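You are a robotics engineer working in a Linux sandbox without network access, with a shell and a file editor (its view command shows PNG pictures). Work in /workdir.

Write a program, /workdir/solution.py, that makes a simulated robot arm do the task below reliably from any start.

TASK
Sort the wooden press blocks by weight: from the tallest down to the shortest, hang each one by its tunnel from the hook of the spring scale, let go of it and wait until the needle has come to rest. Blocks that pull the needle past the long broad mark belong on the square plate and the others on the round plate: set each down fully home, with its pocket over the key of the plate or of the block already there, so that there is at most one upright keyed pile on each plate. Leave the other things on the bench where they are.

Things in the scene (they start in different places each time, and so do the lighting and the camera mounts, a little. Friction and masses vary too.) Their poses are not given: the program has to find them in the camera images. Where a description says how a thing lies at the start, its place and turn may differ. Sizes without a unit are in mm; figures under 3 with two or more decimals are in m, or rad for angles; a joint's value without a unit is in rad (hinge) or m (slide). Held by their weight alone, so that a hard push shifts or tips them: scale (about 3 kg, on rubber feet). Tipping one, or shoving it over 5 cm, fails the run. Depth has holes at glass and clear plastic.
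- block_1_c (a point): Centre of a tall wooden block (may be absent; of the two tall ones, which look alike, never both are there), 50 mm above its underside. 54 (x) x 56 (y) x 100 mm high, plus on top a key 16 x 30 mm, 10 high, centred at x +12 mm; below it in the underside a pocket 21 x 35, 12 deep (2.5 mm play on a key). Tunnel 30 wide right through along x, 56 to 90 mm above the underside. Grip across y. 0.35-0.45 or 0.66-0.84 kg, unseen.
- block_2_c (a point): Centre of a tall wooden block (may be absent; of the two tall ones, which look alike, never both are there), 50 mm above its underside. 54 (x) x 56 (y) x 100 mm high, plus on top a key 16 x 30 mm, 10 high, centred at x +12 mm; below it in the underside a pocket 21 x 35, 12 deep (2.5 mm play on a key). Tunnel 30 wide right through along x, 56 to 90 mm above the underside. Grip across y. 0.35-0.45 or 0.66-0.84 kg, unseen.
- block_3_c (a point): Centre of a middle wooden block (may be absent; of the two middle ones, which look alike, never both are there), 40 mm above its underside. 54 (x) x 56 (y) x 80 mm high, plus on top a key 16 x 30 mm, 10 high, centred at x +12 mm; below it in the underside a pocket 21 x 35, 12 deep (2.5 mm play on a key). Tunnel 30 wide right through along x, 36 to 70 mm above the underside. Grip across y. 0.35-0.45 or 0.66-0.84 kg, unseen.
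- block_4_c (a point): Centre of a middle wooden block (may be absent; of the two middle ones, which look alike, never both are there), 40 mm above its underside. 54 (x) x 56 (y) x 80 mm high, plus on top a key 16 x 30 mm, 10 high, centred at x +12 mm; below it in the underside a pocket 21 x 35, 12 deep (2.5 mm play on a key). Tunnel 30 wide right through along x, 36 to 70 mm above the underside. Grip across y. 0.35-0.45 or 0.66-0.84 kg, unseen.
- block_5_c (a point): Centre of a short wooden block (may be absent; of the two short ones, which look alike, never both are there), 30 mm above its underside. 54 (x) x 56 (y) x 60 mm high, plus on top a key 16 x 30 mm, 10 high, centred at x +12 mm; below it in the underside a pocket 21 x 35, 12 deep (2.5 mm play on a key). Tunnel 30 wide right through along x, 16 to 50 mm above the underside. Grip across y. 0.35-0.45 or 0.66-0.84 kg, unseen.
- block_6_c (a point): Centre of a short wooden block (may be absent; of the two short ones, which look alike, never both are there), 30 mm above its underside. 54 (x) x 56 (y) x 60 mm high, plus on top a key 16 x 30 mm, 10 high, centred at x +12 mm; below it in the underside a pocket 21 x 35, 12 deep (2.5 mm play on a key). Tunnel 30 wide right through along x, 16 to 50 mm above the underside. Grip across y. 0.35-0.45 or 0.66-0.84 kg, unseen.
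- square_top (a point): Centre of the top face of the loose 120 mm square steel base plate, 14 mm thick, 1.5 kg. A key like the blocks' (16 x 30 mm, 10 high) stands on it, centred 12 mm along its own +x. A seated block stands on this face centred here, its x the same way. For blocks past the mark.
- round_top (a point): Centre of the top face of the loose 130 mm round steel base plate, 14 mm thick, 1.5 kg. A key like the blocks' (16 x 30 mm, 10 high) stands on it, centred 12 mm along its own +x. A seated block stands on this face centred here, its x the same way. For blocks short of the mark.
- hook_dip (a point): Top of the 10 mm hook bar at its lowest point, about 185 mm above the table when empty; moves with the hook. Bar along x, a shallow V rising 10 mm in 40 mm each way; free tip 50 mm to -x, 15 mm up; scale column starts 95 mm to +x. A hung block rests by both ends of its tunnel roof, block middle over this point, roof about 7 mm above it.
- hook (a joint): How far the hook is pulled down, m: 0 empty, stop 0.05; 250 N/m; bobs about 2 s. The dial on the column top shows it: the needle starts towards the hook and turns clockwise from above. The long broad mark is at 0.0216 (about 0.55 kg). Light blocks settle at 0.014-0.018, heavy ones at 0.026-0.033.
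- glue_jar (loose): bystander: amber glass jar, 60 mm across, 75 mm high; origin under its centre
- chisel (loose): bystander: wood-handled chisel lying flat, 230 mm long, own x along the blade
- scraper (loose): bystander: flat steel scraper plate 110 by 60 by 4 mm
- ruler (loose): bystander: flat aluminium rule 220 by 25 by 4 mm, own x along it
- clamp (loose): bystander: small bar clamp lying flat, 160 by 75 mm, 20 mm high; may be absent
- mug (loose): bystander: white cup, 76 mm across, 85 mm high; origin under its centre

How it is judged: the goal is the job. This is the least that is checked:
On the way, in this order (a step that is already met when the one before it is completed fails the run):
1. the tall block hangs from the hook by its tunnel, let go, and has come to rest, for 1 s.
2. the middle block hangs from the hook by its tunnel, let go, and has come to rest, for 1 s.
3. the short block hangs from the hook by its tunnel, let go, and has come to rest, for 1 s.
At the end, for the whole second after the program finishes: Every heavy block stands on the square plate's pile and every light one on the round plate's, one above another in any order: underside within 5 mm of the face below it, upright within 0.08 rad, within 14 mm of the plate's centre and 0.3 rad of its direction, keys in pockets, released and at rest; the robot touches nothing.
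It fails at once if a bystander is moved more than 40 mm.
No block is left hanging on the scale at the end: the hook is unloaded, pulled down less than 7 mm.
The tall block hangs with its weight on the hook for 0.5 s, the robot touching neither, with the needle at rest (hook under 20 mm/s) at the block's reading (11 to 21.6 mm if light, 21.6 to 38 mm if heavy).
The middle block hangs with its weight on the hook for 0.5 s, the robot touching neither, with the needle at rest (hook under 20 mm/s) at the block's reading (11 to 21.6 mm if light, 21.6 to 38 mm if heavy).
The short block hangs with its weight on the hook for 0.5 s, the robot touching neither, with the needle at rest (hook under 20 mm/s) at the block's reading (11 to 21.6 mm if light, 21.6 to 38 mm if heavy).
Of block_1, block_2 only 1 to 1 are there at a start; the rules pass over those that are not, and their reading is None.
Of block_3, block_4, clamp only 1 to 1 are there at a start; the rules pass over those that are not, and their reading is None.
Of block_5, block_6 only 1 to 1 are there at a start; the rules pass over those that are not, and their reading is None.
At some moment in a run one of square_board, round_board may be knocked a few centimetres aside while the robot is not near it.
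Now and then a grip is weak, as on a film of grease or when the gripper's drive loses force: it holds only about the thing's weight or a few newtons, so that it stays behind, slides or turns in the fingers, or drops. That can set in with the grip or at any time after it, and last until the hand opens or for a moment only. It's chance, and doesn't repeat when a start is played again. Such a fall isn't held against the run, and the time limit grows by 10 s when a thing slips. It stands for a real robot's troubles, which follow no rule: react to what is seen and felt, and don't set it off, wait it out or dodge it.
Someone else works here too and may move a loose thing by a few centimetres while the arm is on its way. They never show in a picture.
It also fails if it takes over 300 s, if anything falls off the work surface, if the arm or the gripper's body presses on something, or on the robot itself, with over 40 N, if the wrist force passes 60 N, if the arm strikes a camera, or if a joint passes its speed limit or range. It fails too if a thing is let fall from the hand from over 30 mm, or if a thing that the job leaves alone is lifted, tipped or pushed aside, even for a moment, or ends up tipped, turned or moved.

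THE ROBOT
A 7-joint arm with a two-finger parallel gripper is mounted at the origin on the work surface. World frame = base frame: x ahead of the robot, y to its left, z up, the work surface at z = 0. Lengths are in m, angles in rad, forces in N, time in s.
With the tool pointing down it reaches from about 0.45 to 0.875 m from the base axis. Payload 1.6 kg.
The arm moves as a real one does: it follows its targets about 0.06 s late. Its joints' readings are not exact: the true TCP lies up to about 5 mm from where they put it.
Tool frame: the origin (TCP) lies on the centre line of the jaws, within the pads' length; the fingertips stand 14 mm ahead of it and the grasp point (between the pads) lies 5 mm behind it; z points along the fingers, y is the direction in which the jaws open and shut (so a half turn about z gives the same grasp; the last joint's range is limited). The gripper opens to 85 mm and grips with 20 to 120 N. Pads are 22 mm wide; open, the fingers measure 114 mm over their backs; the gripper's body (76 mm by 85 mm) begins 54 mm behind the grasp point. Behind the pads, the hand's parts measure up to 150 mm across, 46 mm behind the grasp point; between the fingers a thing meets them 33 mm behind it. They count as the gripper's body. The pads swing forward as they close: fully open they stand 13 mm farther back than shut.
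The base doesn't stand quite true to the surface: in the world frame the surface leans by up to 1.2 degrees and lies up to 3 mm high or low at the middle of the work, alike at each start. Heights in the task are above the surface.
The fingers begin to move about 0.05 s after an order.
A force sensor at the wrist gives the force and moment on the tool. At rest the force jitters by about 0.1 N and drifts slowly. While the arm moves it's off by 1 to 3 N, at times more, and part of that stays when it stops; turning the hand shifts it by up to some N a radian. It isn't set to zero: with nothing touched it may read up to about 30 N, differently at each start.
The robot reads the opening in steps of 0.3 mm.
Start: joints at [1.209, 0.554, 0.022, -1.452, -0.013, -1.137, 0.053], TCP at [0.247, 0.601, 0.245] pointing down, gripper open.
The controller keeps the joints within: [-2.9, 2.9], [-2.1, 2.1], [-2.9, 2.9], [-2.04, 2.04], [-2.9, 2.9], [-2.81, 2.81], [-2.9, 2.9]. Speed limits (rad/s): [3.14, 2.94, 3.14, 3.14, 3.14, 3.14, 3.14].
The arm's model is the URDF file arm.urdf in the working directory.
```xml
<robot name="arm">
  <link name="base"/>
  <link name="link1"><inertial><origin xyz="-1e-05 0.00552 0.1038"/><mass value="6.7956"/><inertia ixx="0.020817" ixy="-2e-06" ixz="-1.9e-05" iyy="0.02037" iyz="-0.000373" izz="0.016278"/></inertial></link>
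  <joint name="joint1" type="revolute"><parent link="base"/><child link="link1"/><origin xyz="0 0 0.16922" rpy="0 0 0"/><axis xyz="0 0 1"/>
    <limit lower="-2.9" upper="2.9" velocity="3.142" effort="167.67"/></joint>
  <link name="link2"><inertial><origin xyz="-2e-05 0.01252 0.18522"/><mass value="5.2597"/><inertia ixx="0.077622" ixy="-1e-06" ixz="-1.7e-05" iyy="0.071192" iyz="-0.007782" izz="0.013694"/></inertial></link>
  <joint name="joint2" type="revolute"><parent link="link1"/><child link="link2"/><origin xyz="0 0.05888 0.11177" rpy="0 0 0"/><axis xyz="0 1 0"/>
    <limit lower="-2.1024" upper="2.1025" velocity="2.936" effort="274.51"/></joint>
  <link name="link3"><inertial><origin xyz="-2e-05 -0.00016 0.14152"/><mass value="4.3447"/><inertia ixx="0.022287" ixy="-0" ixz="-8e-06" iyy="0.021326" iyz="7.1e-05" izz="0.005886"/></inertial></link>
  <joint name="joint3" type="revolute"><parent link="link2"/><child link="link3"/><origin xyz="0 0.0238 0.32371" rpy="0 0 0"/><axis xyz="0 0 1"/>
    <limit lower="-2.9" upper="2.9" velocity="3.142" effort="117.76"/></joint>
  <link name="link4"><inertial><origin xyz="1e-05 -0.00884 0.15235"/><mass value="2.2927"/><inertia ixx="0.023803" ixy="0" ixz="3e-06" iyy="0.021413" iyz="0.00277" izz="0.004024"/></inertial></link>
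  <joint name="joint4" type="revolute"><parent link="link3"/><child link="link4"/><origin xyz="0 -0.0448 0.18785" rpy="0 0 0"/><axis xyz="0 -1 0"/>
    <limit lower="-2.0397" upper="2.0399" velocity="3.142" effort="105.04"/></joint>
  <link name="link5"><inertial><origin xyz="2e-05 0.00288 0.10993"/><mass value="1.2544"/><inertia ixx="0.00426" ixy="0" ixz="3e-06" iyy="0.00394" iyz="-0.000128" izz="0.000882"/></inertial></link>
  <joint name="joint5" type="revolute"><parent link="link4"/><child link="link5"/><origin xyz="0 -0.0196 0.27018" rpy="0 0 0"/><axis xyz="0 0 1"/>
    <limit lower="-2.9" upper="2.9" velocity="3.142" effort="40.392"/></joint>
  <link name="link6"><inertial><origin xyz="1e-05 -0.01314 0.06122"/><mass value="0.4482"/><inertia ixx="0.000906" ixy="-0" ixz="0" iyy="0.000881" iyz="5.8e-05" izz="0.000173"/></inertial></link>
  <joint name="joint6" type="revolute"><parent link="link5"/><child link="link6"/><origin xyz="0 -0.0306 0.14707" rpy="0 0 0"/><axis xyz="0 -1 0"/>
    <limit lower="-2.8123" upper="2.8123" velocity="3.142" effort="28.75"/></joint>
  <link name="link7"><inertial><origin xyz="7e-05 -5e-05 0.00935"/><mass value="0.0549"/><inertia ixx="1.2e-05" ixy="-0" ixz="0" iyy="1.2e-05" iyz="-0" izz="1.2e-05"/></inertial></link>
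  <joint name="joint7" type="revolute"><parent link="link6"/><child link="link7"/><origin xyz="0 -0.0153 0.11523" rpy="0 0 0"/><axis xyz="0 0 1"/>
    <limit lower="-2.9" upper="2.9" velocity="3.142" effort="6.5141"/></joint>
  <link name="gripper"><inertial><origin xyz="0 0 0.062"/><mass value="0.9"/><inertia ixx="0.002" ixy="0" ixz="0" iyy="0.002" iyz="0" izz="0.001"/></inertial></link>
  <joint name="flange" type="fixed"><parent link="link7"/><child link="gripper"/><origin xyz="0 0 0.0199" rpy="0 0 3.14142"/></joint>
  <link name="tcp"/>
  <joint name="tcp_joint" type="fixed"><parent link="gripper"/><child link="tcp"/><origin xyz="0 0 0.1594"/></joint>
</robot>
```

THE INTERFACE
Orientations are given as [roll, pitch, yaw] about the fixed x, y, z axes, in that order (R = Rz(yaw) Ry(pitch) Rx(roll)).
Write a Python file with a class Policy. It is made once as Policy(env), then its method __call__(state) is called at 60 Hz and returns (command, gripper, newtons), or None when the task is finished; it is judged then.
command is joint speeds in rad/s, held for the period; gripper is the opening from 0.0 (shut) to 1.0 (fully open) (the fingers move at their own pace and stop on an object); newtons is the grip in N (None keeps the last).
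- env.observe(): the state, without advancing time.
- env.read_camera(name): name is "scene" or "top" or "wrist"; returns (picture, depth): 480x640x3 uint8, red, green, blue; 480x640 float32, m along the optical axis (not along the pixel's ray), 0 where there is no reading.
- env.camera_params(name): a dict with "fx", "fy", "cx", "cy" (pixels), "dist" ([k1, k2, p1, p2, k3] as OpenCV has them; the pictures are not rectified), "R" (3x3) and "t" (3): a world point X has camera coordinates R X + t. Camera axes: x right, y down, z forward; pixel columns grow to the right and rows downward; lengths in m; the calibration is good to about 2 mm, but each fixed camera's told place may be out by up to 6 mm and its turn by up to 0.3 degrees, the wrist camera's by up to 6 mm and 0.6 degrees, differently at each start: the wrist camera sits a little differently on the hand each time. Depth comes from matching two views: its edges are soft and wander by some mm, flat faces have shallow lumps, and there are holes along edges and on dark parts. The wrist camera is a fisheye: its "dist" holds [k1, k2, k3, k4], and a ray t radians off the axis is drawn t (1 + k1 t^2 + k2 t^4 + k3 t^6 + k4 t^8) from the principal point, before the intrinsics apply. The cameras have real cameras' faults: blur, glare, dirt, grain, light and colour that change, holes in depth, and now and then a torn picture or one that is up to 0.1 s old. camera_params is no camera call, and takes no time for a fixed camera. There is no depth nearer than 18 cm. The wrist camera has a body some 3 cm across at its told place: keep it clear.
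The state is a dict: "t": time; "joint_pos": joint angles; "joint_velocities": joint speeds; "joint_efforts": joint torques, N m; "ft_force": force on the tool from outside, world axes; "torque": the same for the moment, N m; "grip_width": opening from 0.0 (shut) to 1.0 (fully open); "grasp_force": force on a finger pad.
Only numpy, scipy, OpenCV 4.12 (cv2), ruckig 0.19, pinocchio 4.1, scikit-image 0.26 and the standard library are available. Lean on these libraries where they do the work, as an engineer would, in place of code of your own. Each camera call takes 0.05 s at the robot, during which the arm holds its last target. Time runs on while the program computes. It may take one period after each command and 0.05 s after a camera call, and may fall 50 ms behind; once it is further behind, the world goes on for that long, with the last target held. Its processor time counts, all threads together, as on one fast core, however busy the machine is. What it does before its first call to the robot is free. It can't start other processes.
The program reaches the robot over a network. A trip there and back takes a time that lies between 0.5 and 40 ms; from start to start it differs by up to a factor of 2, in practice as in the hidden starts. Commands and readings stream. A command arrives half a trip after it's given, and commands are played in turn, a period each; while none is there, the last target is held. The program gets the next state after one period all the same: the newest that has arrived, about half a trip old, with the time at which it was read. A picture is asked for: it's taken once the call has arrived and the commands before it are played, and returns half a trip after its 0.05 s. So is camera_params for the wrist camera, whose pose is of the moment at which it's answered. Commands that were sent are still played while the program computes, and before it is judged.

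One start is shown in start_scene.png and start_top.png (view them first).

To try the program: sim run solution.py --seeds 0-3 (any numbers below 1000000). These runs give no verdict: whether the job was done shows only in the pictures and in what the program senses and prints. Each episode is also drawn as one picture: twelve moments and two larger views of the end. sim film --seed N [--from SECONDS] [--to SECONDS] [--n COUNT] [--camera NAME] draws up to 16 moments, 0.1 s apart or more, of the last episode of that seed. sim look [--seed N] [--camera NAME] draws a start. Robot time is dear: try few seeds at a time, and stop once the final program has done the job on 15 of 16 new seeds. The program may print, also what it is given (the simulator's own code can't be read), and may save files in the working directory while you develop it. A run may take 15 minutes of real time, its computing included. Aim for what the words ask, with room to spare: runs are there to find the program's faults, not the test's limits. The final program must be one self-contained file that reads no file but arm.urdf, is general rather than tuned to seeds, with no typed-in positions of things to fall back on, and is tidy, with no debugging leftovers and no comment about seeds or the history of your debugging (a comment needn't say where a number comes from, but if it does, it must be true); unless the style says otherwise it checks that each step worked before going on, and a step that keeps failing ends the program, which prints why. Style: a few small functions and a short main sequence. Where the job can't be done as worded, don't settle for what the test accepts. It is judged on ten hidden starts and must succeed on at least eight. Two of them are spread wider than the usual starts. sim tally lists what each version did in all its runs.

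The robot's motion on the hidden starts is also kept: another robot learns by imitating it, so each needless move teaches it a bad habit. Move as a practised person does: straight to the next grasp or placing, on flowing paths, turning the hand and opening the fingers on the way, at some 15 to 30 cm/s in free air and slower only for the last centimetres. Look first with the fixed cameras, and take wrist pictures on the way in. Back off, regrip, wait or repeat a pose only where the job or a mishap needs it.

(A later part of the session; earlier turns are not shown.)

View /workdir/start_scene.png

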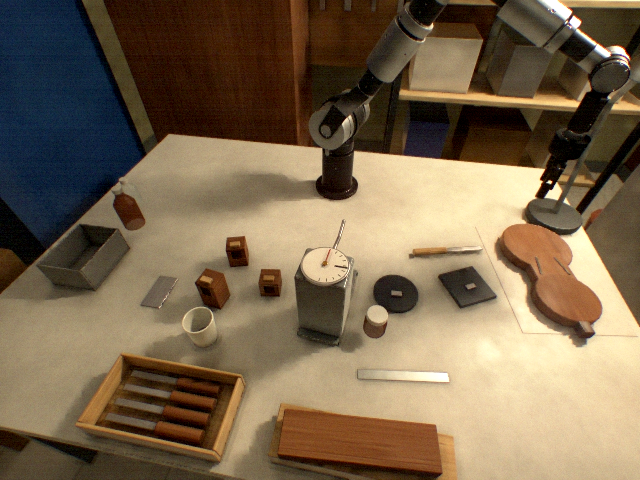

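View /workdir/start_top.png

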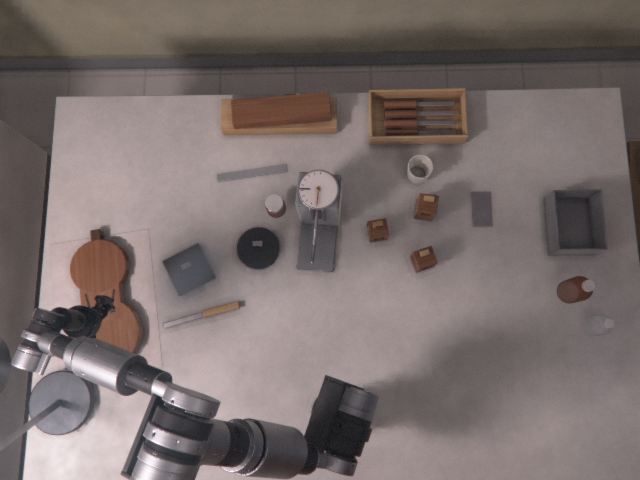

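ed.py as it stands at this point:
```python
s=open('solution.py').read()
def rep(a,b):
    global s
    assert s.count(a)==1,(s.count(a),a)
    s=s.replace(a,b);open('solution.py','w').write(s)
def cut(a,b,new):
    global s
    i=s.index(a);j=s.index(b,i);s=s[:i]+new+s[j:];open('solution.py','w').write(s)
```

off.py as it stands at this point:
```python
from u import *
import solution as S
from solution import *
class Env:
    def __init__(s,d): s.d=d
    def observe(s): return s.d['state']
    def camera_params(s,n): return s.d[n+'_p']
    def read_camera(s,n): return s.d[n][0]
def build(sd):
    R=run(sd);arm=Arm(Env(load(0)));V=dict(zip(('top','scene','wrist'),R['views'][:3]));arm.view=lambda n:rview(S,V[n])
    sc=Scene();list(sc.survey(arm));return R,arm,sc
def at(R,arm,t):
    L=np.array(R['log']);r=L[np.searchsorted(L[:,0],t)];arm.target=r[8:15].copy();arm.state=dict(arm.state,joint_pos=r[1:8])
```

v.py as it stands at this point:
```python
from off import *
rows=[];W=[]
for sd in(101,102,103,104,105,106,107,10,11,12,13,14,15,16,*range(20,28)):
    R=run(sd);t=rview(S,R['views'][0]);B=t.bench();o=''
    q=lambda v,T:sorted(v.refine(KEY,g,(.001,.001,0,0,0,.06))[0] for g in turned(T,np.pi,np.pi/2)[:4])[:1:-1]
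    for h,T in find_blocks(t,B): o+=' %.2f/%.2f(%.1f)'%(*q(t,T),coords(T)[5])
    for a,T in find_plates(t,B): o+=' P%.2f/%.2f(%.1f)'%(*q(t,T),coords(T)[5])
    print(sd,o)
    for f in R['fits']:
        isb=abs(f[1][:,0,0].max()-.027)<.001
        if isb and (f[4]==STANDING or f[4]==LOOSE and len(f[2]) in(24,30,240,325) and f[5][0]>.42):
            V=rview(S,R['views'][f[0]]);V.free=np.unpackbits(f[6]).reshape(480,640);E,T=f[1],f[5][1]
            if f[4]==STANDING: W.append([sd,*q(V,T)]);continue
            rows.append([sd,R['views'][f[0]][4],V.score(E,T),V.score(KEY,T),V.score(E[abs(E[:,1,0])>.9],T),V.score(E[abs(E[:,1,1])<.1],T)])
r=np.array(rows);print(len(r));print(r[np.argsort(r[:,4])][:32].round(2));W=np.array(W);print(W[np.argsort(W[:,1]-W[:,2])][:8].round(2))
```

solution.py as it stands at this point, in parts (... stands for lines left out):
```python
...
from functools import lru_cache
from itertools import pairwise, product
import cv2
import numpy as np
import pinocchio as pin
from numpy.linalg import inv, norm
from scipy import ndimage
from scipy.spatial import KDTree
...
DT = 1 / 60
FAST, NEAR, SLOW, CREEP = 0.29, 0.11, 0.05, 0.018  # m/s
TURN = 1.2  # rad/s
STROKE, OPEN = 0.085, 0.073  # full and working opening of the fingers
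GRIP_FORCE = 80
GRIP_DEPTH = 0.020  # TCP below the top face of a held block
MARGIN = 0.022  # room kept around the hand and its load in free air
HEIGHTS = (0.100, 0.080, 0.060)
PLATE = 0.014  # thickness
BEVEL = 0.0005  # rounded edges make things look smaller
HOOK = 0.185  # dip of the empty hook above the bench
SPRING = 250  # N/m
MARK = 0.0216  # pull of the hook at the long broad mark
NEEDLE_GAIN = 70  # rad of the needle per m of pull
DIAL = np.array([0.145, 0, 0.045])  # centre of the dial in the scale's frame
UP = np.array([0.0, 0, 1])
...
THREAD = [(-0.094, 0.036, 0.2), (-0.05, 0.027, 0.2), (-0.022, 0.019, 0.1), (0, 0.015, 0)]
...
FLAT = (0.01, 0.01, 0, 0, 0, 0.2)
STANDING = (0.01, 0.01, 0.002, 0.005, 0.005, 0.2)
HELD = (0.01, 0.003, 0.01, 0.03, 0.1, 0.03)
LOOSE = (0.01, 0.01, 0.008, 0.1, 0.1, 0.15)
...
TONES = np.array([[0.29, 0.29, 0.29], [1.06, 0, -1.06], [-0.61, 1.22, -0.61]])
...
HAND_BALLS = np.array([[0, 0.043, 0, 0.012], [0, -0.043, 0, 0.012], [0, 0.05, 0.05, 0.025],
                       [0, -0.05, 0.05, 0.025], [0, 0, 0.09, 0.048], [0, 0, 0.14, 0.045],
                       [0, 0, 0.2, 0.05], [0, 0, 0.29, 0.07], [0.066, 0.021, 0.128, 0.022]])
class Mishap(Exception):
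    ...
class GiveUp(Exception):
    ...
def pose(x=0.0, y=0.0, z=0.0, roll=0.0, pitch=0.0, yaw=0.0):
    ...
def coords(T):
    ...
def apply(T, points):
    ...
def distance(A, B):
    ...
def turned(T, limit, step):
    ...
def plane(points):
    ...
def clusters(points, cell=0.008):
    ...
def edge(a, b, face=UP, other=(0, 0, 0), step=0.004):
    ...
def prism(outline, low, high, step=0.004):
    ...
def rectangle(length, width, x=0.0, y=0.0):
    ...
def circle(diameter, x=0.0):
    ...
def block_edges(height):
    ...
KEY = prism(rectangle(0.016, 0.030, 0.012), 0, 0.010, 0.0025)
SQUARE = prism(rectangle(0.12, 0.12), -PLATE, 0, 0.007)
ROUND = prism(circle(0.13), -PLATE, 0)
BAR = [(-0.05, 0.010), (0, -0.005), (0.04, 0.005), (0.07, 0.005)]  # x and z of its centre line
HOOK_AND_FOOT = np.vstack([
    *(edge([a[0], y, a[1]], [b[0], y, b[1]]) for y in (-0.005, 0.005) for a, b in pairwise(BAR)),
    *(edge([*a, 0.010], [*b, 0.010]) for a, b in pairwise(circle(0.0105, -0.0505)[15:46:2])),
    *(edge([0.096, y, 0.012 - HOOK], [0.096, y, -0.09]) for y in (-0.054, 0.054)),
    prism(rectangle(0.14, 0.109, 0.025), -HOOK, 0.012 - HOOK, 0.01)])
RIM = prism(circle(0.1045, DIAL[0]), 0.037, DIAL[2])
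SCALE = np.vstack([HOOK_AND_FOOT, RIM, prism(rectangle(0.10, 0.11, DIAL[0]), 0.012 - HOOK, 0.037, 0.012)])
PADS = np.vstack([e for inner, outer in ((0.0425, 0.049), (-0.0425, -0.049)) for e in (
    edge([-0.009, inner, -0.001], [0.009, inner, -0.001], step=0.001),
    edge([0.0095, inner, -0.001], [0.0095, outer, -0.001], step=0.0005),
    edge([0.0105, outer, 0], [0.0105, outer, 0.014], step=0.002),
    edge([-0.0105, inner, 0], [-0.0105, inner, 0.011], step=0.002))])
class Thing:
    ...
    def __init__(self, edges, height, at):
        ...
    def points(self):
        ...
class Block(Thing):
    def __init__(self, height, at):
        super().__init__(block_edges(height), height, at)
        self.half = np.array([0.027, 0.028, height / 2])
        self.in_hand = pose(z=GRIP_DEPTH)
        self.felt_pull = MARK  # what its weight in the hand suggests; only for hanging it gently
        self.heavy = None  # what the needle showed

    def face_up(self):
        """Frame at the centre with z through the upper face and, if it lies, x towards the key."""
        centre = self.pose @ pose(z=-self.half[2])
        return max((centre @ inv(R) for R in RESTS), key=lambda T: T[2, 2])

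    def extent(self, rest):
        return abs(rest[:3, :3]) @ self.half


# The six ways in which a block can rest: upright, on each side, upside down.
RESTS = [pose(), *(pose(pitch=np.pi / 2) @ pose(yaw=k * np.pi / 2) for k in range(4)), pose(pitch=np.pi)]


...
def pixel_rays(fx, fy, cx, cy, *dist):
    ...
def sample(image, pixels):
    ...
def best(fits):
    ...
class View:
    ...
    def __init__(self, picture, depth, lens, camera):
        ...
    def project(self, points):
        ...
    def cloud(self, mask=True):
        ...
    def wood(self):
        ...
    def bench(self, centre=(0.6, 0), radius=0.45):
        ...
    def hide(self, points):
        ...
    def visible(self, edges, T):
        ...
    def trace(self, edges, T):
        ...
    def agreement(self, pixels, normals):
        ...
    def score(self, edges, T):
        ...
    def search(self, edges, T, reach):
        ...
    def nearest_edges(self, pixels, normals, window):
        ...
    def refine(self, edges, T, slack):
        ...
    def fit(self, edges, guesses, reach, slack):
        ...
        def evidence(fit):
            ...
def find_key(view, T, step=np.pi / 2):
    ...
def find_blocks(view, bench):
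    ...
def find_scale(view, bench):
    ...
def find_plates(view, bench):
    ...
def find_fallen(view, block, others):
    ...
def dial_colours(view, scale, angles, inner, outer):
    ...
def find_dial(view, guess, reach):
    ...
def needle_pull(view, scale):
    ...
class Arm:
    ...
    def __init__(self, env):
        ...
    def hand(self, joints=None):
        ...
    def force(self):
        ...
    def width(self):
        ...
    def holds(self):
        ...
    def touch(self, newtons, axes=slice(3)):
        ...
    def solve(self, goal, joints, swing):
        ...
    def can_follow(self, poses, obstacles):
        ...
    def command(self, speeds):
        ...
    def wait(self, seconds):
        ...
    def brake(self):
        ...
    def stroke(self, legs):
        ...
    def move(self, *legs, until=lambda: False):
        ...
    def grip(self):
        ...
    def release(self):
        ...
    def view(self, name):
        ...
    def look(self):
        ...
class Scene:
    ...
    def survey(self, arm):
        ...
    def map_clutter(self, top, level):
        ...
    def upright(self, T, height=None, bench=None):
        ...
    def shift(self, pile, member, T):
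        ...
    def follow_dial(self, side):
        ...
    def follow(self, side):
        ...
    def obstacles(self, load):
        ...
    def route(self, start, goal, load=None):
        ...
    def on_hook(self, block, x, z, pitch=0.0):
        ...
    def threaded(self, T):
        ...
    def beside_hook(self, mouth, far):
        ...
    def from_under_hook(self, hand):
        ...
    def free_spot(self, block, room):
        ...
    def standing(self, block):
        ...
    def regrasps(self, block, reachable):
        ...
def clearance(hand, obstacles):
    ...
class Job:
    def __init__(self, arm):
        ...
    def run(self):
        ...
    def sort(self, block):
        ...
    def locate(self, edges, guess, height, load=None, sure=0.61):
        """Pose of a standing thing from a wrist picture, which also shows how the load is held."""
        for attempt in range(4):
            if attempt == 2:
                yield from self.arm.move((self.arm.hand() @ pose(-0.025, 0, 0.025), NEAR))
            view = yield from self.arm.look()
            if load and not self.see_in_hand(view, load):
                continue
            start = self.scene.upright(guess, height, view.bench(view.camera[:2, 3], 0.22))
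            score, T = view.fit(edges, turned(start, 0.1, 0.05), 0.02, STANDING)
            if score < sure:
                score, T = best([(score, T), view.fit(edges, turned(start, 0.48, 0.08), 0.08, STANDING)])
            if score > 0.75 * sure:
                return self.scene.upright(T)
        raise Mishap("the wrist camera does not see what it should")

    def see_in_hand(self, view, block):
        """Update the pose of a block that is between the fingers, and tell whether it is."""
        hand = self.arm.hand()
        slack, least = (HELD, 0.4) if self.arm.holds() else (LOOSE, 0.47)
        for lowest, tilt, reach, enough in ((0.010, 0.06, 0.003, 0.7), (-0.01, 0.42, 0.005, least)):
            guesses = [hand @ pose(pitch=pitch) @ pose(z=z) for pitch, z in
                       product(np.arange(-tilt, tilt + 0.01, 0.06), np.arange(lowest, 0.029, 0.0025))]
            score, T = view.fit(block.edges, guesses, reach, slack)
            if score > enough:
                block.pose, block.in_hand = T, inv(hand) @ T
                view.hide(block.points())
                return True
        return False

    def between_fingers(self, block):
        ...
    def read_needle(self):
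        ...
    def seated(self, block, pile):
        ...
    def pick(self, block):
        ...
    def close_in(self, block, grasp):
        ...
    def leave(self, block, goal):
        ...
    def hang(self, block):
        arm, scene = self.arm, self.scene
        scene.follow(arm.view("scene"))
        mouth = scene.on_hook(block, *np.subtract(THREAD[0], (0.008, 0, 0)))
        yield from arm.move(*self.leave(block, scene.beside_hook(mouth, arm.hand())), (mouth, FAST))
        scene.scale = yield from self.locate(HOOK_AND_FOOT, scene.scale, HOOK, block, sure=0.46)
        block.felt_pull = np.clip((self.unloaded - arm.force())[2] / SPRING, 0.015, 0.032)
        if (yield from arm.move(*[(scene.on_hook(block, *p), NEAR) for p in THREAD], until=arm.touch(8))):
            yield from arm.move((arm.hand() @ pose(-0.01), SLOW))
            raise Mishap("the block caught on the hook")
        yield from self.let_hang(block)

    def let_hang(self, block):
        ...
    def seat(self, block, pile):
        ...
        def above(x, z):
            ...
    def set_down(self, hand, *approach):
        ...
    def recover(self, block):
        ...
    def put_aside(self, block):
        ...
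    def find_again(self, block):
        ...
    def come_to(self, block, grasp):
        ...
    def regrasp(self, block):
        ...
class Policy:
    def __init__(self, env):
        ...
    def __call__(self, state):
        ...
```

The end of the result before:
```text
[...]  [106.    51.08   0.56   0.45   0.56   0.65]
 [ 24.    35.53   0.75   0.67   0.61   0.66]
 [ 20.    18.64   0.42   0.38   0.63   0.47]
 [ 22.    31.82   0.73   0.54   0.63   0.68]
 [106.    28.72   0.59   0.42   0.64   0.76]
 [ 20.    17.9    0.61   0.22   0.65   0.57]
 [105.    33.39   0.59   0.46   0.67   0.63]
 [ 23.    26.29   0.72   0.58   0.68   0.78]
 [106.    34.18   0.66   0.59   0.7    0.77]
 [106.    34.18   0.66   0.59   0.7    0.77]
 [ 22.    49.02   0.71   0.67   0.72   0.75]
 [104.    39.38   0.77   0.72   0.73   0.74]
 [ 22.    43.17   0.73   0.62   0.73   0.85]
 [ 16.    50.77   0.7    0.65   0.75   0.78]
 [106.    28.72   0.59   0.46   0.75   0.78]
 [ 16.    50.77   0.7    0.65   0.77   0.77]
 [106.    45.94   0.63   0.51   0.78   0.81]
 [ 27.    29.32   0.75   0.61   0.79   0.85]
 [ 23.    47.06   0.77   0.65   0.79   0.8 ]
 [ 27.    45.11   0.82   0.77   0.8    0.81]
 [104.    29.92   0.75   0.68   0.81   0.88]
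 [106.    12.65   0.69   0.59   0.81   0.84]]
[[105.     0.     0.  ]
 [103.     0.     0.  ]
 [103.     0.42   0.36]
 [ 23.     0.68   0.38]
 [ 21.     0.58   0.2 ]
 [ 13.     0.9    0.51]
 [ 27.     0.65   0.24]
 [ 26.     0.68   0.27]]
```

```bash
cd /workdir; python3 - <<'E'
from ed import *
rep('''            score, T = view.fit(block.edges, guesses, reach, slack)
            if score > enough:''','''            score, T = view.fit(block.edges, guesses, reach, slack)
            sides = block.edges[abs(block.edges[:, 1, 0]) > 0.9]  # wood grain cannot pass for these
            if score > enough and min(view.score(KEY, T), view.score(sides, T)) > least - 0.12:''')
rep("(HELD, 0.4) if","(HELD, 0.37) if")
rep("            if score > 0.75 * sure:","            if score > 0.75 * sure and (load or view.score(KEY, T) > 0.3):")
cut("        if (yield from arm.move(*[(scene.on_hook(block, *p)","    def seat(",'''        yield from self.let_hang(block, *[(scene.on_hook(block, *point), NEAR) for point in THREAD])

    def let_hang(self, block, *approach):
        """Bring the block to the dip, lower it until the spring carries it, and let go."""
        arm, scene = self.arm, self.scene
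        caught, pressed = arm.touch(8, [0, 1]), arm.touch(16)
        lowered = scene.on_hook(block, 0, 0.007 - block.felt_pull)
        yield from arm.move(*approach, (lowered, SLOW), until=lambda: caught() or pressed())
        if norm((arm.hand() - lowered)[:2, 3]) > 0.015:
            yield from arm.move((arm.hand() @ pose(-0.01), SLOW))
            raise Mishap("the block caught on the hook")
        yield from arm.release()
        block.pose = arm.hand() @ block.in_hand

''')
E
cat > v.py <<'E'
from off import *
arm=Arm(Env(load(0)))
for r,z,p in((.38,.04,0),(.40,.04,0),(.42,.04,0),(.40,.15,0),(.32,.21,.2),(.30,.21,.2),(.8,.31,0),(.85,.16,0),(.87,.16,0)):
    q=arm.target
    for c in np.linspace(coords(arm.hand(q)),[r,0,z,0,p,0],80): q=arm.solve(pose(*c),q,.05)
    print(r,z,coords(arm.hand(q))-c,q.round(2))
m=[]
for sd in(101,102,104,105,106,107,10,11,12,13,14,15,16,*range(21,28)):
    R=run(sd)
    for f in {f[0]:f for f in R['fits'] if f[4][4]==.1 and f[4][3]<.05}.values():
        V=rview(S,R['views'][f[0]]);L=np.array(R['log']);r=L[np.searchsorted(L[:,0],R['views'][f[0]][4])];H=pose(*r[20:26]);pad=r[18]/2000+np.array([0,.012])
        for box in [((-0.03, 0.011), y, (-0.008, 0.015)) for y in (pad, -pad)] + [((-0.03, -0.004), (-0.07, 0.07), (0.035, 0.07))]: V.hide(apply(H,np.array(list(product(*box)))))
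        E=f[1];a,T=V.fit(E,f[2],f[3],HELD);m.append([sd,r[0],a,V.score(KEY,T),V.score(E[abs(E[:,1,0])>.9],T)])
m=np.array(m);print(m[np.argsort(m[:,3:].min(1))][:8])
E
python3 v.py; sed -n '/^class Scene/,$p' solution.py
```

```text
0.38 0.04 [0.0003 0.     0.     0.0021 0.087  0.0001] [ 0.77  1.25 -1.25 -2.01  1.32 -1.19 -1.12]
0.4 0.04 [0.0001 0.     0.     0.0003 0.0164 0.    ] [ 0.77  1.24 -1.25 -2.01  1.37 -1.16 -1.15]
0.42 0.04 [-0. -0. -0.  0. -0.  0.] [ 0.75  1.24 -1.24 -1.97  1.37 -1.15 -1.12]
0.4 0.15 [-0.  0.  0. -0. -0.  0.] [ 0.83  0.89 -1.22 -1.97  0.99 -1.05 -0.86]
0.32 0.21 [-0.  0.  0. -0. -0. -0.] [ 0.91  0.7  -1.21 -1.99  0.65 -1.18 -0.61]
0.3 0.21 [0.0002 0.     0.0001 0.0045 0.0392 0.001 ] [ 0.92  0.74 -1.25 -2.01  0.67 -1.23 -0.66]
0.8 0.31 [-0.  0. -0. -0. -0.  0.] [ 0.07  0.86 -0.1  -0.74  0.08 -1.54  0.  ]
0.85 0.16 [-0.  0. -0. -0. -0.  0.] [ 0.06  1.06 -0.1  -0.71  0.09 -1.37 -0.  ]
0.87 0.16 [-0.  0. -0. -0. -0.  0.] [ 0.06  1.12 -0.1  -0.58  0.09 -1.44  0.  ]
[[22.     47.2     0.8057  0.6825  0.1117]
 [24.     33.65    0.8284  0.8255  0.1694]
 [22.     30.025   0.8051  0.702   0.1899]
 [27.     21.4417  0.8291  0.6249  0.2013]
 [26.     23.6083  0.8211  0.7     0.2139]
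 [23.     22.1333  0.8692  0.6477  0.2181]
 [16.     24.7083  0.7839  0.7198  0.2205]
 [26.      7.325   0.85    0.7873  0.2218]]
class Scene:
    """The things on the bench, and ways for the hand between them."""

    def survey(self, arm):
        """Find everything with the fixed cameras, and the wrist camera's true place from the pads."""
        for _ in range(6):
            top, side, wrist = (arm.view(name) for name in ("top", "scene", "wrist"))
            bench, side_bench = top.bench(), side.bench()
            blocks, plates, scale = find_blocks(top, bench), [*find_plates(top, bench)], find_scale(top, bench)
            pads = wrist.fit(PADS, [arm.hand() @ pose(z=z / 1000) for z in range(-8, 9, 2)], 0.008,
                             (0.01, 0.01, 0.01, 0, 0, 0))
            if blocks and min(plates[0][0], plates[1][0], pads[0]) > 0.45 and scale[0] > 0.25:
                score, self.dial = find_dial(side, side_bench @ inv(bench) @ scale[1], 0.03)
                if score > 0.35:
                    break
            yield from arm.wait(0.1)
        else:
            raise GiveUp("the blocks, the plates and the scale were not all found")
        arm.mounts["wrist"] = inv(pads[1]) @ arm.hand() @ arm.mounts["wrist"]
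        self.bench = pose(*(coords(bench) + coords(side_bench)) / 2)
        self.bench[2, 3] -= apply(self.bench, np.array([0.6, 0, 0]))[2]
        level = self.bench @ inv(bench)
        self.blocks = [Block(height, level @ T) for height, T in blocks]
        self.piles = [[Thing(np.vstack([outline, KEY]), PLATE, level @ fit[1])]
                      for outline, fit in zip((ROUND, SQUARE), plates)]
        halfway = pose(*(apply(self.dial, DIAL) - apply(scale[1], DIAL))[:2] / 2)  # between the two cameras
        self.scale, self.to_side = halfway @ level @ scale[1], side_bench @ halfway @ inv(self.bench)
        self.map_clutter(top, level)

    def map_clutter(self, top, level):
        """Keep the points of the other things: what stands up, and the outlines of what lies flat."""
        points = apply(level, top.cloud())
        outlines = apply(level, top.cloud(norm(top.direction, axis=2) > 0.85))
        points = np.vstack([points[points[:, 2] > 0.035], outlines[outlines[:, 2] > -0.02]])
        for block in self.blocks:
            points = points[norm(points[:, :2] - block.pose[:2, 3], axis=1) > 0.06]
        self.clutter = points[(points[:, 2] < 0.13) & (norm(points, axis=1) < 1)]

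    def upright(self, T, height=None, bench=None):
        """The pose set square to the bench, at its own height or the given one."""
        bench = self.bench if bench is None else bench
        x, y, z, _, _, yaw = coords(inv(bench) @ T)
        return bench @ pose(x, y, z if height is None else height, yaw=yaw)

    def shift(self, pile, member, T):
        """Move a whole pile so that one member of it comes to a pose."""
        change = T @ inv(member.pose)
        for thing in pile:
            thing.pose = change @ thing.pose

    def follow_dial(self, side):
        """Keep track of the dial in a scene picture, and return the shift if it has been moved."""
        score, T = find_dial(side, self.dial, 0.07)
        shift = (apply(T, DIAL) - apply(self.dial, DIAL))[:2]
        if score < 0.45 or norm(shift) < 0.006:
            return pose()
        self.dial = T
        return pose(*shift)

    def follow(self, side):
        """Notice in a scene picture whether the scale or a plate has been moved."""
        self.scale = self.follow_dial(side) @ self.scale
        for pile in self.piles:
            plate, expected = pile[0], self.to_side @ pile[0].pose
            score, T = side.fit(plate.edges[:-len(KEY)], turned(expected, 0.3, 0.15), 0.08, FLAT)
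            if score > 0.45 and distance(T, expected) > 0.018:
                self.shift(pile, plate, pose(*(T - expected)[:2, 3]) @ plate.pose)

    def obstacles(self, load):
        things = [t for t in self.blocks + [pile[0] for pile in self.piles] if t is not load]
        return np.vstack([self.clutter, apply(self.scale, SCALE[:, 0]), *(t.points() for t in things)])

    def route(self, start, goal, load=None):
        """Legs of the shortest way between two hand poses over whatever stands in between."""
        line, balls = np.linspace(coords(start), coords(goal), 41), HAND_BALLS
        if load:
            centres = apply(load.in_hand, np.outer([-0.025, 0.038 - load.height], UP))
            balls = np.vstack([balls, np.c_[centres, [0.044, 0.044]]])
        tracks = np.array([apply(pose(*point), balls[:, :3]) for point in line])
        points, rise = self.obstacles(load), np.zeros(41)
        points = points[(points[:, 2] > 0.012) & (points > tracks.min((0, 1)) - 0.1).all(1)
                        & (points < tracks.max((0, 1)) + 0.1).all(1)]
        for (x, y, z), radius in zip(tracks.transpose(1, 2, 0)[..., None], balls[:, 3]):
            under = (x - points[:, 0]) ** 2 + (y - points[:, 1]) ** 2 < (radius + MARGIN) ** 2
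            rise = np.maximum(rise, (under * (points[:, 2] + radius + MARGIN - z)).max(1, initial=0))
        line[:, 2] += rise
        outline = np.c_[[*range(41), 0, 40], [*rise, -1, -1]].astype("f4")
        corners = sorted(cv2.convexHull(outline, returnPoints=False).ravel())[:-2]
        return [(pose(*line[i]), FAST) for i in corners] + [(goal, FAST)]

    def on_hook(self, block, x, z, pitch=0.0):
        """Hand pose that puts the middle of the tunnel's roof here in the scale's frame."""
        return self.scale @ pose(x, 0, z, pitch=pitch) @ pose(z=0.010) @ inv(block.in_hand)

    def threaded(self, T):
        """Whether a block at this pose has enough of the hook in its tunnel to stay on it."""
        x, y, z = coords(inv(self.scale) @ T)[:3]
        return abs(x) < 0.06 and abs(y) < 0.02 and abs(z) < 0.05

    def beside_hook(self, mouth, far):
        """Hand pose between the hook's mouth and a far pose that keeps the way clear of the tip."""
        a, b = (coords(inv(self.scale) @ T) for T in (mouth, far))
        via = a + (b - a) * min(1, 0.07 / (abs(b[1]) + 1e-6))
        via[0], via[2] = min(via[0], a[0] - 0.005), max(via[2], a[2] - 0.01)
        return self.scale @ pose(*via)

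    def from_under_hook(self, hand):
        """The hand pose, drawn out sideways if what it holds could not rise past the hook."""
        (x, y, z), (_, side, _) = apply(inv(self.scale) @ hand, np.outer([0, 0.15], UP))
        shift = np.copysign(0.1, side) - y if -0.14 < x < 0.1 and abs(y) < 0.1 and z < -0.01 else 0
        return pose(*shift * self.scale[:3, 1]) @ hand

    def free_spot(self, block, room):
        """The nearest place on the bench with this much room around it."""
        span = np.arange(-0.4, 0.4, 0.01)
        spots = np.array(list(product(span, span))) + block.pose[:2, 3]
        spots = spots[(norm(spots, axis=1) > 0.43) & (norm(spots, axis=1) < 0.78) & (spots[:, 0] > 0.15)]
        lack = (room - KDTree(self.obstacles(block)[:, :2]).query(spots, distance_upper_bound=room)[0]).clip(0)
        spot = spots[np.argmin(norm(spots - block.pose[:2, 3], axis=1) + 20 * lack)]
        return self.upright(pose(*spot), 0)

    def standing(self, block):
        """Search tree of whatever stands up from the bench, apart from the block."""
        points = self.obstacles(block)
        return KDTree(points[points[:, 2] > 0.012])

    def regrasps(self, block, reachable):
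        """Pairs of hand poses that take a fallen block and set it down better, best first."""
        face, spot, obstacles, options = block.face_up(), self.free_spot(block, 0.16), self.standing(block), []
        for quarter, lean, flip in product(range(4), (0.8, 0.6, 0.3, 0), (0, np.pi)):
            frame = face @ pose(yaw=quarter * np.pi / 2)
            x, y, z = block.extent(inv(frame) @ block.pose)
            hold = pose(x - 0.018 if lean else 0, 0, z - 0.018, pitch=lean) @ pose(yaw=flip)
            room = clearance(frame @ hold, obstacles)
            if y > 0.031 or room < 0 or not reachable(frame @ hold):
                continue
            for tip, yaw in product({False, lean > 0.5}, np.arange(0, 2 * np.pi, 0.3)):
                put = spot @ (pose(z=x, pitch=-np.pi / 2, yaw=yaw) if tip else pose(z=z, yaw=yaw))
                after, least = put @ inv(frame) @ block.pose, min(room, clearance(put @ hold, obstacles))
                outward = after[:2, 0 if after[2, 2] > 0.5 else 2] @ spot[:2, 3] / norm(spot[:2, 3])
                twist = abs(coords(frame @ hold)[5]) + abs(coords(put @ hold)[5])
                if least > 0 and (abs(after - block.pose).max() > 0.5 or distance(after, block.pose) > 0.08):
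                    merit = 4 * after[2, 2] + outward - 0.2 * twist + 50 * min(least, 0.015)
                    options.append((merit, frame @ hold, put @ hold))
        return [option[1:] for option in sorted(options, key=lambda option: -option[0])]


def clearance(hand, obstacles):
    """The least room around the hand as it comes in to this pose."""
    centres = np.array([apply(hand @ pose(z=z), HAND_BALLS[:, :3]) for z in (0, 0.025, 0.05, 0.075)])
    return (np.minimum(obstacles.query(centres)[0], centres[..., 2]) - HAND_BALLS[:, 3]).min()


# ---------------------------------------------------------------- the job

class Job:
    def __init__(self, arm):
        self.arm, self.scene = arm, Scene()

    def run(self):
        yield from self.scene.survey(self.arm)
        for block in self.scene.blocks:
            for attempt in range(8):
                try:
                    if attempt:
                        yield from self.recover(block)
                    yield from self.sort(block)
                    break
                except Mishap as mishap:
                    print(f"{block.height * 1000:.0f} mm block: {mishap}")
            else:
                raise GiveUp("too many mishaps with one block")
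        yield from self.arm.move((pose(z=0.06) @ self.arm.hand(), FAST))

    def sort(self, block):
        if block.heavy is None:
            if not self.scene.threaded(block.pose):
                yield from self.pick(block)
                yield from self.hang(block)
            block.heavy = (yield from self.read_needle()) > MARK
            if not (yield from self.between_fingers(block)):
                raise Mishap("the block is not seen on the hook")
        pile = self.scene.piles[int(block.heavy)]
        if not self.seated(block, pile):
            yield from self.pick(block)
            yield from self.seat(block, pile)
        pile.append(block)

    # Looking

    def locate(self, edges, guess, height, load=None, sure=0.61):
        """Pose of a standing thing from a wrist picture, which also shows how the load is held."""
        for attempt in range(4):
            if attempt == 2:
                yield from self.arm.move((self.arm.hand() @ pose(-0.025, 0, 0.025), NEAR))
            view = yield from self.arm.look()
            if load and not self.see_in_hand(view, load):
                continue
            start = self.scene.upright(guess, height, view.bench(view.camera[:2, 3], 0.22))
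            score, T = view.fit(edges, turned(start, 0.1, 0.05), 0.02, STANDING)
            if score < sure:
                score, T = best([(score, T), view.fit(edges, turned(start, 0.48, 0.08), 0.08, STANDING)])
            if score > 0.75 * sure and (load or view.score(KEY, T) > 0.3):
                return self.scene.upright(T)
        raise Mishap("the wrist camera does not see what it should")

    def see_in_hand(self, view, block):
        """Update the pose of a block that is between the fingers, and tell whether it is."""
        hand = self.arm.hand()
        slack, least = (HELD, 0.37) if self.arm.holds() else (LOOSE, 0.47)
        for lowest, tilt, reach, enough in ((0.010, 0.06, 0.003, 0.7), (-0.01, 0.42, 0.005, least)):
            guesses = [hand @ pose(pitch=pitch) @ pose(z=z) for pitch, z in
                       product(np.arange(-tilt, tilt + 0.01, 0.06), np.arange(lowest, 0.029, 0.0025))]
            score, T = view.fit(block.edges, guesses, reach, slack)
            sides = block.edges[abs(block.edges[:, 1, 0]) > 0.9]  # wood grain cannot pass for these
            if score > enough and min(view.score(KEY, T), view.score(sides, T)) > least - 0.12:
                block.pose, block.in_hand = T, inv(hand) @ T
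                view.hide(block.points())
                return True
        return False

    def between_fingers(self, block):
        for _ in range(2):
            if self.see_in_hand((yield from self.arm.look()), block):
                return True
        return False

    def read_needle(self):
        """The pull of the hook, once the needle has stood still for a while."""
        arm, readings = self.arm, []
        deadline = arm.state["t"] + 12
        while arm.state["t"] < deadline:
            side = arm.view("scene")
            self.scene.follow_dial(side)
            pull = needle_pull(side, self.scene.dial)
            yield from arm.wait(3 * DT)
            if pull is None:
                continue
            readings.append((arm.state["t"], pull))
            recent = [p for t, p in readings if t > arm.state["t"] - 1.3]
            if len(readings) > len(recent) > 4 and np.ptp(sorted(recent)[1:-1]) < 0.001:
                if np.median(recent) < 0.008:
                    raise Mishap("the block does not weigh on the hook")
                print(f"needle at {np.median(recent) * 1000:.1f} mm")
                return np.median(recent)
        raise Mishap("the needle was not seen at rest")

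    def seated(self, block, pile):
        x, y, z, roll, pitch, yaw = coords(inv(pile[-1].pose) @ block.pose @ pose(z=-block.height))
        return max(abs(x), abs(y)) < 0.007 and abs(z) < 0.006 and np.hypot(roll, pitch) < 0.07 and abs(yaw) < 0.25

    # Handling

    def pick(self, block):
        """Grip the block from above, where it stands or hangs."""
        arm, scene = self.arm, self.scene
        arm.opening = OPEN
        if distance(arm.hand(), block.pose) > 0.045:
            yield from arm.move(*scene.route(arm.hand(), block.pose @ pose(z=0.06)))
            block.pose = yield from self.locate(block.edges, block.pose, block.height)
        yield from self.close_in(block, block.pose @ pose(z=-GRIP_DEPTH))

    def close_in(self, block, grasp):
        arm = self.arm
        offset = coords(inv(grasp) @ arm.hand())
        if norm(offset[:3]) > 0.005 or norm(offset[3:]) > 0.08:
            legs = [(grasp @ pose(z=0.048), FAST), (grasp, NEAR)] if offset[2] > 0.048 else [(grasp, SLOW)]
            if (yield from arm.move(*legs, until=arm.touch(10))):
                raise Mishap("the fingers met something on the way in")
        self.unloaded = arm.force()
        yield from arm.grip()
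        block.in_hand = inv(arm.hand()) @ block.pose

    def leave(self, block, goal):
        """Legs that take the held block off the hook or the bench and on to a hand pose."""
        scene = self.scene
        if scene.threaded(block.pose):
            legs = [(scene.on_hook(block, *point), NEAR) for point in THREAD[::-1]]
            return legs + scene.route(scene.beside_hook(legs[-1][0], goal), goal, block)
        lifted = pose(z=0.03) @ self.arm.hand()
        return [(lifted, NEAR)] + scene.route(lifted, goal, block)

    def hang(self, block):
        arm, scene = self.arm, self.scene
        scene.follow(arm.view("scene"))
        mouth = scene.on_hook(block, *np.subtract(THREAD[0], (0.008, 0, 0)))
        yield from arm.move(*self.leave(block, scene.beside_hook(mouth, arm.hand())), (mouth, FAST))
        scene.scale = yield from self.locate(HOOK_AND_FOOT, scene.scale, HOOK, block, sure=0.46)
        block.felt_pull = np.clip((self.unloaded - arm.force())[2] / SPRING, 0.015, 0.032)
        yield from self.let_hang(block, *[(scene.on_hook(block, *point), NEAR) for point in THREAD])

    def let_hang(self, block, *approach):
        """Bring the block to the dip, lower it until the spring carries it, and let go."""
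        arm, scene = self.arm, self.scene
        caught, pressed = arm.touch(8, [0, 1]), arm.touch(16)
        lowered = scene.on_hook(block, 0, 0.007 - block.felt_pull)
        yield from arm.move(*approach, (lowered, SLOW), until=lambda: caught() or pressed())
        if norm((arm.hand() - lowered)[:2, 3]) > 0.015:
            yield from arm.move((arm.hand() @ pose(-0.01), SLOW))
            raise Mishap("the block caught on the hook")
        yield from arm.release()
        block.pose = arm.hand() @ block.in_hand

    def seat(self, block, pile):
        arm, support = self.arm, pile[-1]

        def above(x, z):
            return support.pose @ pose(x, 0, block.height + z) @ inv(block.in_hand)

        self.scene.follow(arm.view("scene"))
        legs = self.leave(block, above(-0.028, 0.042))
        for _ in range(3):
            yield from arm.move(*legs)
            expected = support.pose
            found = yield from self.locate(support.edges, expected, sum(t.height for t in pile), block)
            self.scene.shift(pile, support, found)
            if distance(expected, found) < 0.025:
                break
            legs = [(above(-0.028, 0.042), NEAR)]
        yield from self.set_down(above(0, 0), (above(0, 0.023), NEAR), (above(0, 0.014), SLOW))
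        if not ((yield from self.between_fingers(block)) and self.seated(block, pile)):
            raise Mishap("the block is not fully home")

    def set_down(self, hand, *approach):
        """Lower the hand to a pose until the block bears on something, and let go."""
        arm, bears = self.arm, self.arm.touch(5, [2])
        yield from arm.move(*approach, (pose(z=-0.007) @ hand, CREEP), until=lambda: bears() or not arm.holds())
        yield from arm.release()

    # Mishaps

    def recover(self, block):
        """Let go of the block in a safe place, or find it where it fell, ready for a new grip."""
        arm, scene = self.arm, self.scene
        arm.gripped = False
        if arm.holds():
            yield from self.put_aside(block)
        elif arm.opening == 0:
            block.pose = arm.hand() @ block.in_hand
        yield from arm.release()
        if min(block.pose[2, 2], block.in_hand[0, 0]) > 0.85 and (yield from self.between_fingers(block)):
            return
        for _ in range(5):
            yield from self.find_again(block)
            grasp, obstacles = block.pose @ pose(z=-GRIP_DEPTH), scene.standing(block)
            if block.pose[2, 2] > 0.85 and clearance(grasp, obstacles) > 0 and arm.can_follow([grasp], obstacles):
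                yield from self.come_to(block, grasp)
                return
            yield from self.regrasp(block)
        raise GiveUp("a fallen block could not be stood up")

    def put_aside(self, block):
        """Put the held block back on the hook, back where it just stood, or on a free spot."""
        arm, scene = self.arm, self.scene
        rest, block.pose = block.pose, arm.hand() @ block.in_hand
        if scene.threaded(block.pose):
            return (yield from self.let_hang(block))
        seats = [pile[-1].pose @ pose(z=block.height) for pile in scene.piles if block.heavy is not None]
        rest = min([rest, *seats], key=lambda T: distance(T, block.pose) + scene.threaded(T))
        if norm((rest - block.pose)[:2, 3]) > 0.035 or scene.threaded(rest):
            face = block.face_up()
            spot = scene.free_spot(block, 0.07) @ pose(z=block.extent(inv(face) @ block.pose)[2])
            rest = spot @ pose(yaw=coords(face)[5]) @ inv(face) @ block.pose
            legs = scene.route(arm.hand(), pose(z=0.03) @ rest @ inv(block.in_hand), block)
            yield from arm.move(*legs, until=lambda: not arm.holds())
        hand = rest @ inv(block.in_hand)
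        yield from self.set_down(hand, (pose(z=min(0.025, (arm.hand() - hand)[2, 3])) @ hand, SLOW))
        block.pose = arm.hand() @ block.in_hand

    def find_again(self, block):
        """Look for a lost block with all cameras, then from right above it."""
        arm, scene = self.arm, self.scene
        others = [b for b in scene.blocks if b is not block]
        for _ in range(3):
            x, y, z = block.face_up()[:3, 3]
            lean = np.clip(2.5 * (0.46 - np.hypot(x, y)), 0, 0.8)  # brings places near the base into view
            lookout = pose(x, y, min(z, 0.06), pitch=lean, yaw=np.arctan2(y, x)) @ pose(z=0.12)
            backed = arm.hand() @ pose(z=0.05 * (arm.hand()[2, 3] < 0.14))
            yield from arm.move((backed, NEAR), *scene.route(backed, lookout)[:-1])
            score, T = find_fallen((yield from arm.look()), block, others)
            if score > 0.55:
                block.pose = T
                return
            score, T = best(find_fallen(arm.view(name), block, others) for name in ("top", "scene"))
            block.pose = T if score > 0.4 else pose(yaw=-0.25) @ block.pose
        raise GiveUp("a lost block was not found again")

    def come_to(self, block, grasp):
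        """Bring the open fingers around a fallen block, with a close look on the way in."""
        arm, block.in_hand = self.arm, inv(grasp) @ block.pose
        before = grasp @ pose(z=0.06)
        yield from arm.move(*self.scene.route(arm.hand(), self.scene.from_under_hook(before)), (before, NEAR))
        guesses = [pose(z=z) @ block.pose for z in (-0.008, -0.004, 0, 0.004, 0.008)]
        score, T = (yield from arm.look()).fit(block.edges, guesses, 0.025, LOOSE)
        if score > 0.45:
            block.pose = T
        grasp = block.pose @ inv(block.in_hand)
        if (yield from arm.move((grasp @ pose(z=0.045), SLOW), (grasp, SLOW), until=arm.touch(8))):
            raise Mishap("the fingers met something on the way in")

    def regrasp(self, block):
        """Take a fallen block to a free spot, turning it a step nearer to upright."""
        arm, scene, obstacles, up = self.arm, self.scene, self.scene.standing(block), pose(z=0.06)
        for take, put in scene.regrasps(block, lambda T: arm.can_follow([up @ T, T], obstacles))[:150]:
            block.in_hand = inv(take) @ block.pose
            lifted = pose(z=0.03) @ take
            legs = [(lifted, NEAR), *scene.route(scene.from_under_hook(lifted), up @ put, block)]
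            if arm.can_follow([up @ take, *(leg[0] for leg in legs), put], obstacles):
                break
        else:
            raise GiveUp("a fallen block lies where the hand cannot take it")
        yield from self.come_to(block, take)
        yield from arm.grip()
        yield from arm.move(*legs)
        yield from arm.wait(0.2)
        yield from self.set_down(put, (pose(z=0.012) @ put, SLOW))
        block.pose = put @ block.in_hand


class Policy:
    def __init__(self, env):
        self.arm = Arm(env)
        self.steps = Job(self.arm).run()

    def __call__(self, state):
        self.arm.state = state
        try:
            return next(self.steps, None)
        except GiveUp as reason:
            print("stopped:", reason)
            return None
```

```bash
cd /workdir; python3 - <<'E'
from ed import *
cut("        hand = self.arm.hand()\n        slack, least","                block.pose, block.in_hand = T",'''        hand, held = self.arm.hand(), self.arm.holds()
        sides = block.edges[abs(block.edges[:, 1, 0]) > 0.9]  # wood grain cannot pass for these
        for lowest, tilt, reach, enough in ((0.010, 0.06, 0.003, 0.7), (-0.01, 0.42, 0.005, 0.42)):
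            guesses = [hand @ pose(pitch=pitch) @ pose(z=z) for pitch, z in
                       product(np.arange(-tilt, tilt + 0.01, 0.06), np.arange(lowest, 0.029, 0.0025))]
            score, T = view.fit(block.edges, guesses, reach, HELD if held else LOOSE)
            if score > enough and (held or score > 0.47 and min(view.score(KEY, T), view.score(sides, T)) > 0.35):
''')
rep('''        self.arm, self.scene = arm, Scene()
''','''        self.arm, self.scene = arm, Scene()
        self.unloaded = arm.force()  # wrist force just before the latest grip
''')
rep('''class Job:
''','''class Job:
    """The steps of the job, each a generator of commands."""

''')
rep('''print(f"{block.height * 1000:.0f} mm block: {mishap}")''','''print(f"{block.name}: {mishap}")''')
rep('''"too many mishaps with one block"''','''f"too many mishaps with the {block.name}"''')
rep('''        self.half = np''','''        self.name = f"{height * 1000:.0f} mm block"
        self.half = np''')
rep('''        pile.append(block)
''','''        pile.append(block)
        print(f"{block.name}: home on the {'square' if block.heavy else 'round'} plate's pile")
''')
rep('''    def sort(self, block):
''','''    def sort(self, block):
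        """Weigh a block and pile it, going on from wherever a mishap has left it."""
''')
rep("Look for a lost block with all cameras, then from right above it.","Look for a lost block from above; the fixed cameras help if it has tumbled out of sight.")
rep('''    def extent(self, rest):
''','''    def extent(self, rest):
        """Half sizes along x, y and z when turned this way."""
''')
rep('arm.state["t"] - 1.3]','arm.state["t"] - 1.5]')
E
awk 'length>120' solution.py; wc -l solution.py; time sim run solution.py --seeds 200-207 | tee f1.txt
```

```text
990 solution.py
seed 200: ran (36.58 s, 0.69 s of it while the program computed)
  peaks (forces smoothed over 0.04 s; joint_speed as a share of its limit): {'wrist_N': 9.98, 'joint_speed': 0.4}
  printed:
    needle at 26.0 mm
    100 mm block: home on the square plate's pile
    needle at 15.1 mm
    60 mm block: the grip gave way
    60 mm block: home on the round plate's pile
seed 201: ran (33.88 s, 0.56 s of it while the program computed)
  peaks (forces smoothed over 0.04 s; joint_speed as a share of its limit): {'wrist_N': 12.41, 'joint_speed': 0.42}; upsets: ['round_board knocked at 11.5 s']
  printed:
    needle at 26.6 mm
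    100 mm block: home on the square plate's pile
    needle at 28.0 mm
    60 mm block: home on the square plate's pile
seed 202: ran (35.28 s, 0.64 s of it while the program computed)
  peaks (forces smoothed over 0.04 s; joint_speed as a share of its limit): {'wrist_N': 14.16, 'joint_speed': 0.36}
  printed:
    needle at 14.6 mm
    100 mm block: home on the round plate's pile
    needle at 26.9 mm
    60 mm block: home on the square plate's pile
seed 203: ran (39.4 s, 1.61 s of it while the program computed)
  peaks (forces smoothed over 0.04 s; joint_speed as a share of its limit): {'wrist_N': 12.78, 'joint_speed': 0.43}; upsets: ['scale was moved 23 mm at 9.8 s', 'round_board knocked at 15.7 s']
  printed:
    needle at 15.4 mm
    100 mm block: home on the round plate's pile
    needle at 11.1 mm
    60 mm block: home on the round plate's pile
seed 204: ran (34.23 s, 0.39 s of it while the program computed)
  peaks (forces smoothed over 0.04 s; joint_speed as a share of its limit): {'wrist_N': 12.7, 'joint_speed': 0.35}; upsets: ['square_board knocked at 25.5 s']
  printed:
    needle at 25.4 mm
    100 mm block: home on the square plate's pile
    needle at 31.4 mm
    60 mm block: home on the square plate's pile
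seed 205: ran (54.28 s, 0.76 s of it while the program computed)
  peaks (forces smoothed over 0.04 s; joint_speed as a share of its limit): {'wrist_N': 11.45, 'joint_speed': 0.32}; upsets: ['scale was moved 21 mm at 3.6 s', 'square_board knocked at 14.4 s']
  printed:
    100 mm block: the grip gave way
    needle at 16.3 mm
    100 mm block: home on the round plate's pile
    needle at 14.3 mm
    80 mm block: home on the round plate's pile
    needle at 24.9 mm
    60 mm block: home on the square plate's pile
seed 206: ran (52.38 s, 3.21 s of it while the program computed)
  peaks (forces smoothed over 0.04 s; joint_speed as a share of its limit): {'wrist_N': 14.51, 'joint_speed': 0.51}; upsets: ['scale was moved 22 mm at 4.5 s']
  printed:
    needle at 15.1 mm
    100 mm block: home on the round plate's pile
    needle at 25.4 mm
    80 mm block: home on the square plate's pile
    needle at 13.7 mm
    60 mm block: home on the round plate's pile
seed 207: ran (63.08 s, 3.25 s of it while the program computed)
  peaks (forces smoothed over 0.04 s; joint_speed as a share of its limit): {'wrist_N': 14.86, 'joint_speed': 0.49}; upsets: ['scale was moved 16 mm at 2.8 s', 'round_board knocked at 49.1 s']
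  printed:
    needle at 14.0 mm
    100 mm block: home on the round plate's pile
    needle at 15.4 mm
    80 mm block: home on the round plate's pile
    60 mm block: the grip gave way
    60 mm block: the grip gave way
    needle at 15.4 mm
    60 mm block: the block is not fully home
    60 mm block: home on the round plate's pile
seed 200 drawn, picture: /workdir/pics/film_52_200.png
seed 201 drawn, picture: /workdir/pics/film_52_201.png
seed 202 drawn, picture: /workdir/pics/film_52_202.png
seed 203 drawn, picture: /workdir/pics/film_52_203.png
seed 204 drawn, picture: /workdir/pics/film_52_204.png
seed 205 drawn, picture: /workdir/pics/film_52_205.png
seed 206 drawn, picture: /workdir/pics/film_52_206.png
seed 207 drawn, picture: /workdir/pics/film_52_207.png
8 run

real	4m47.520s
user	0m0.061s
sys	0m0.011s
```

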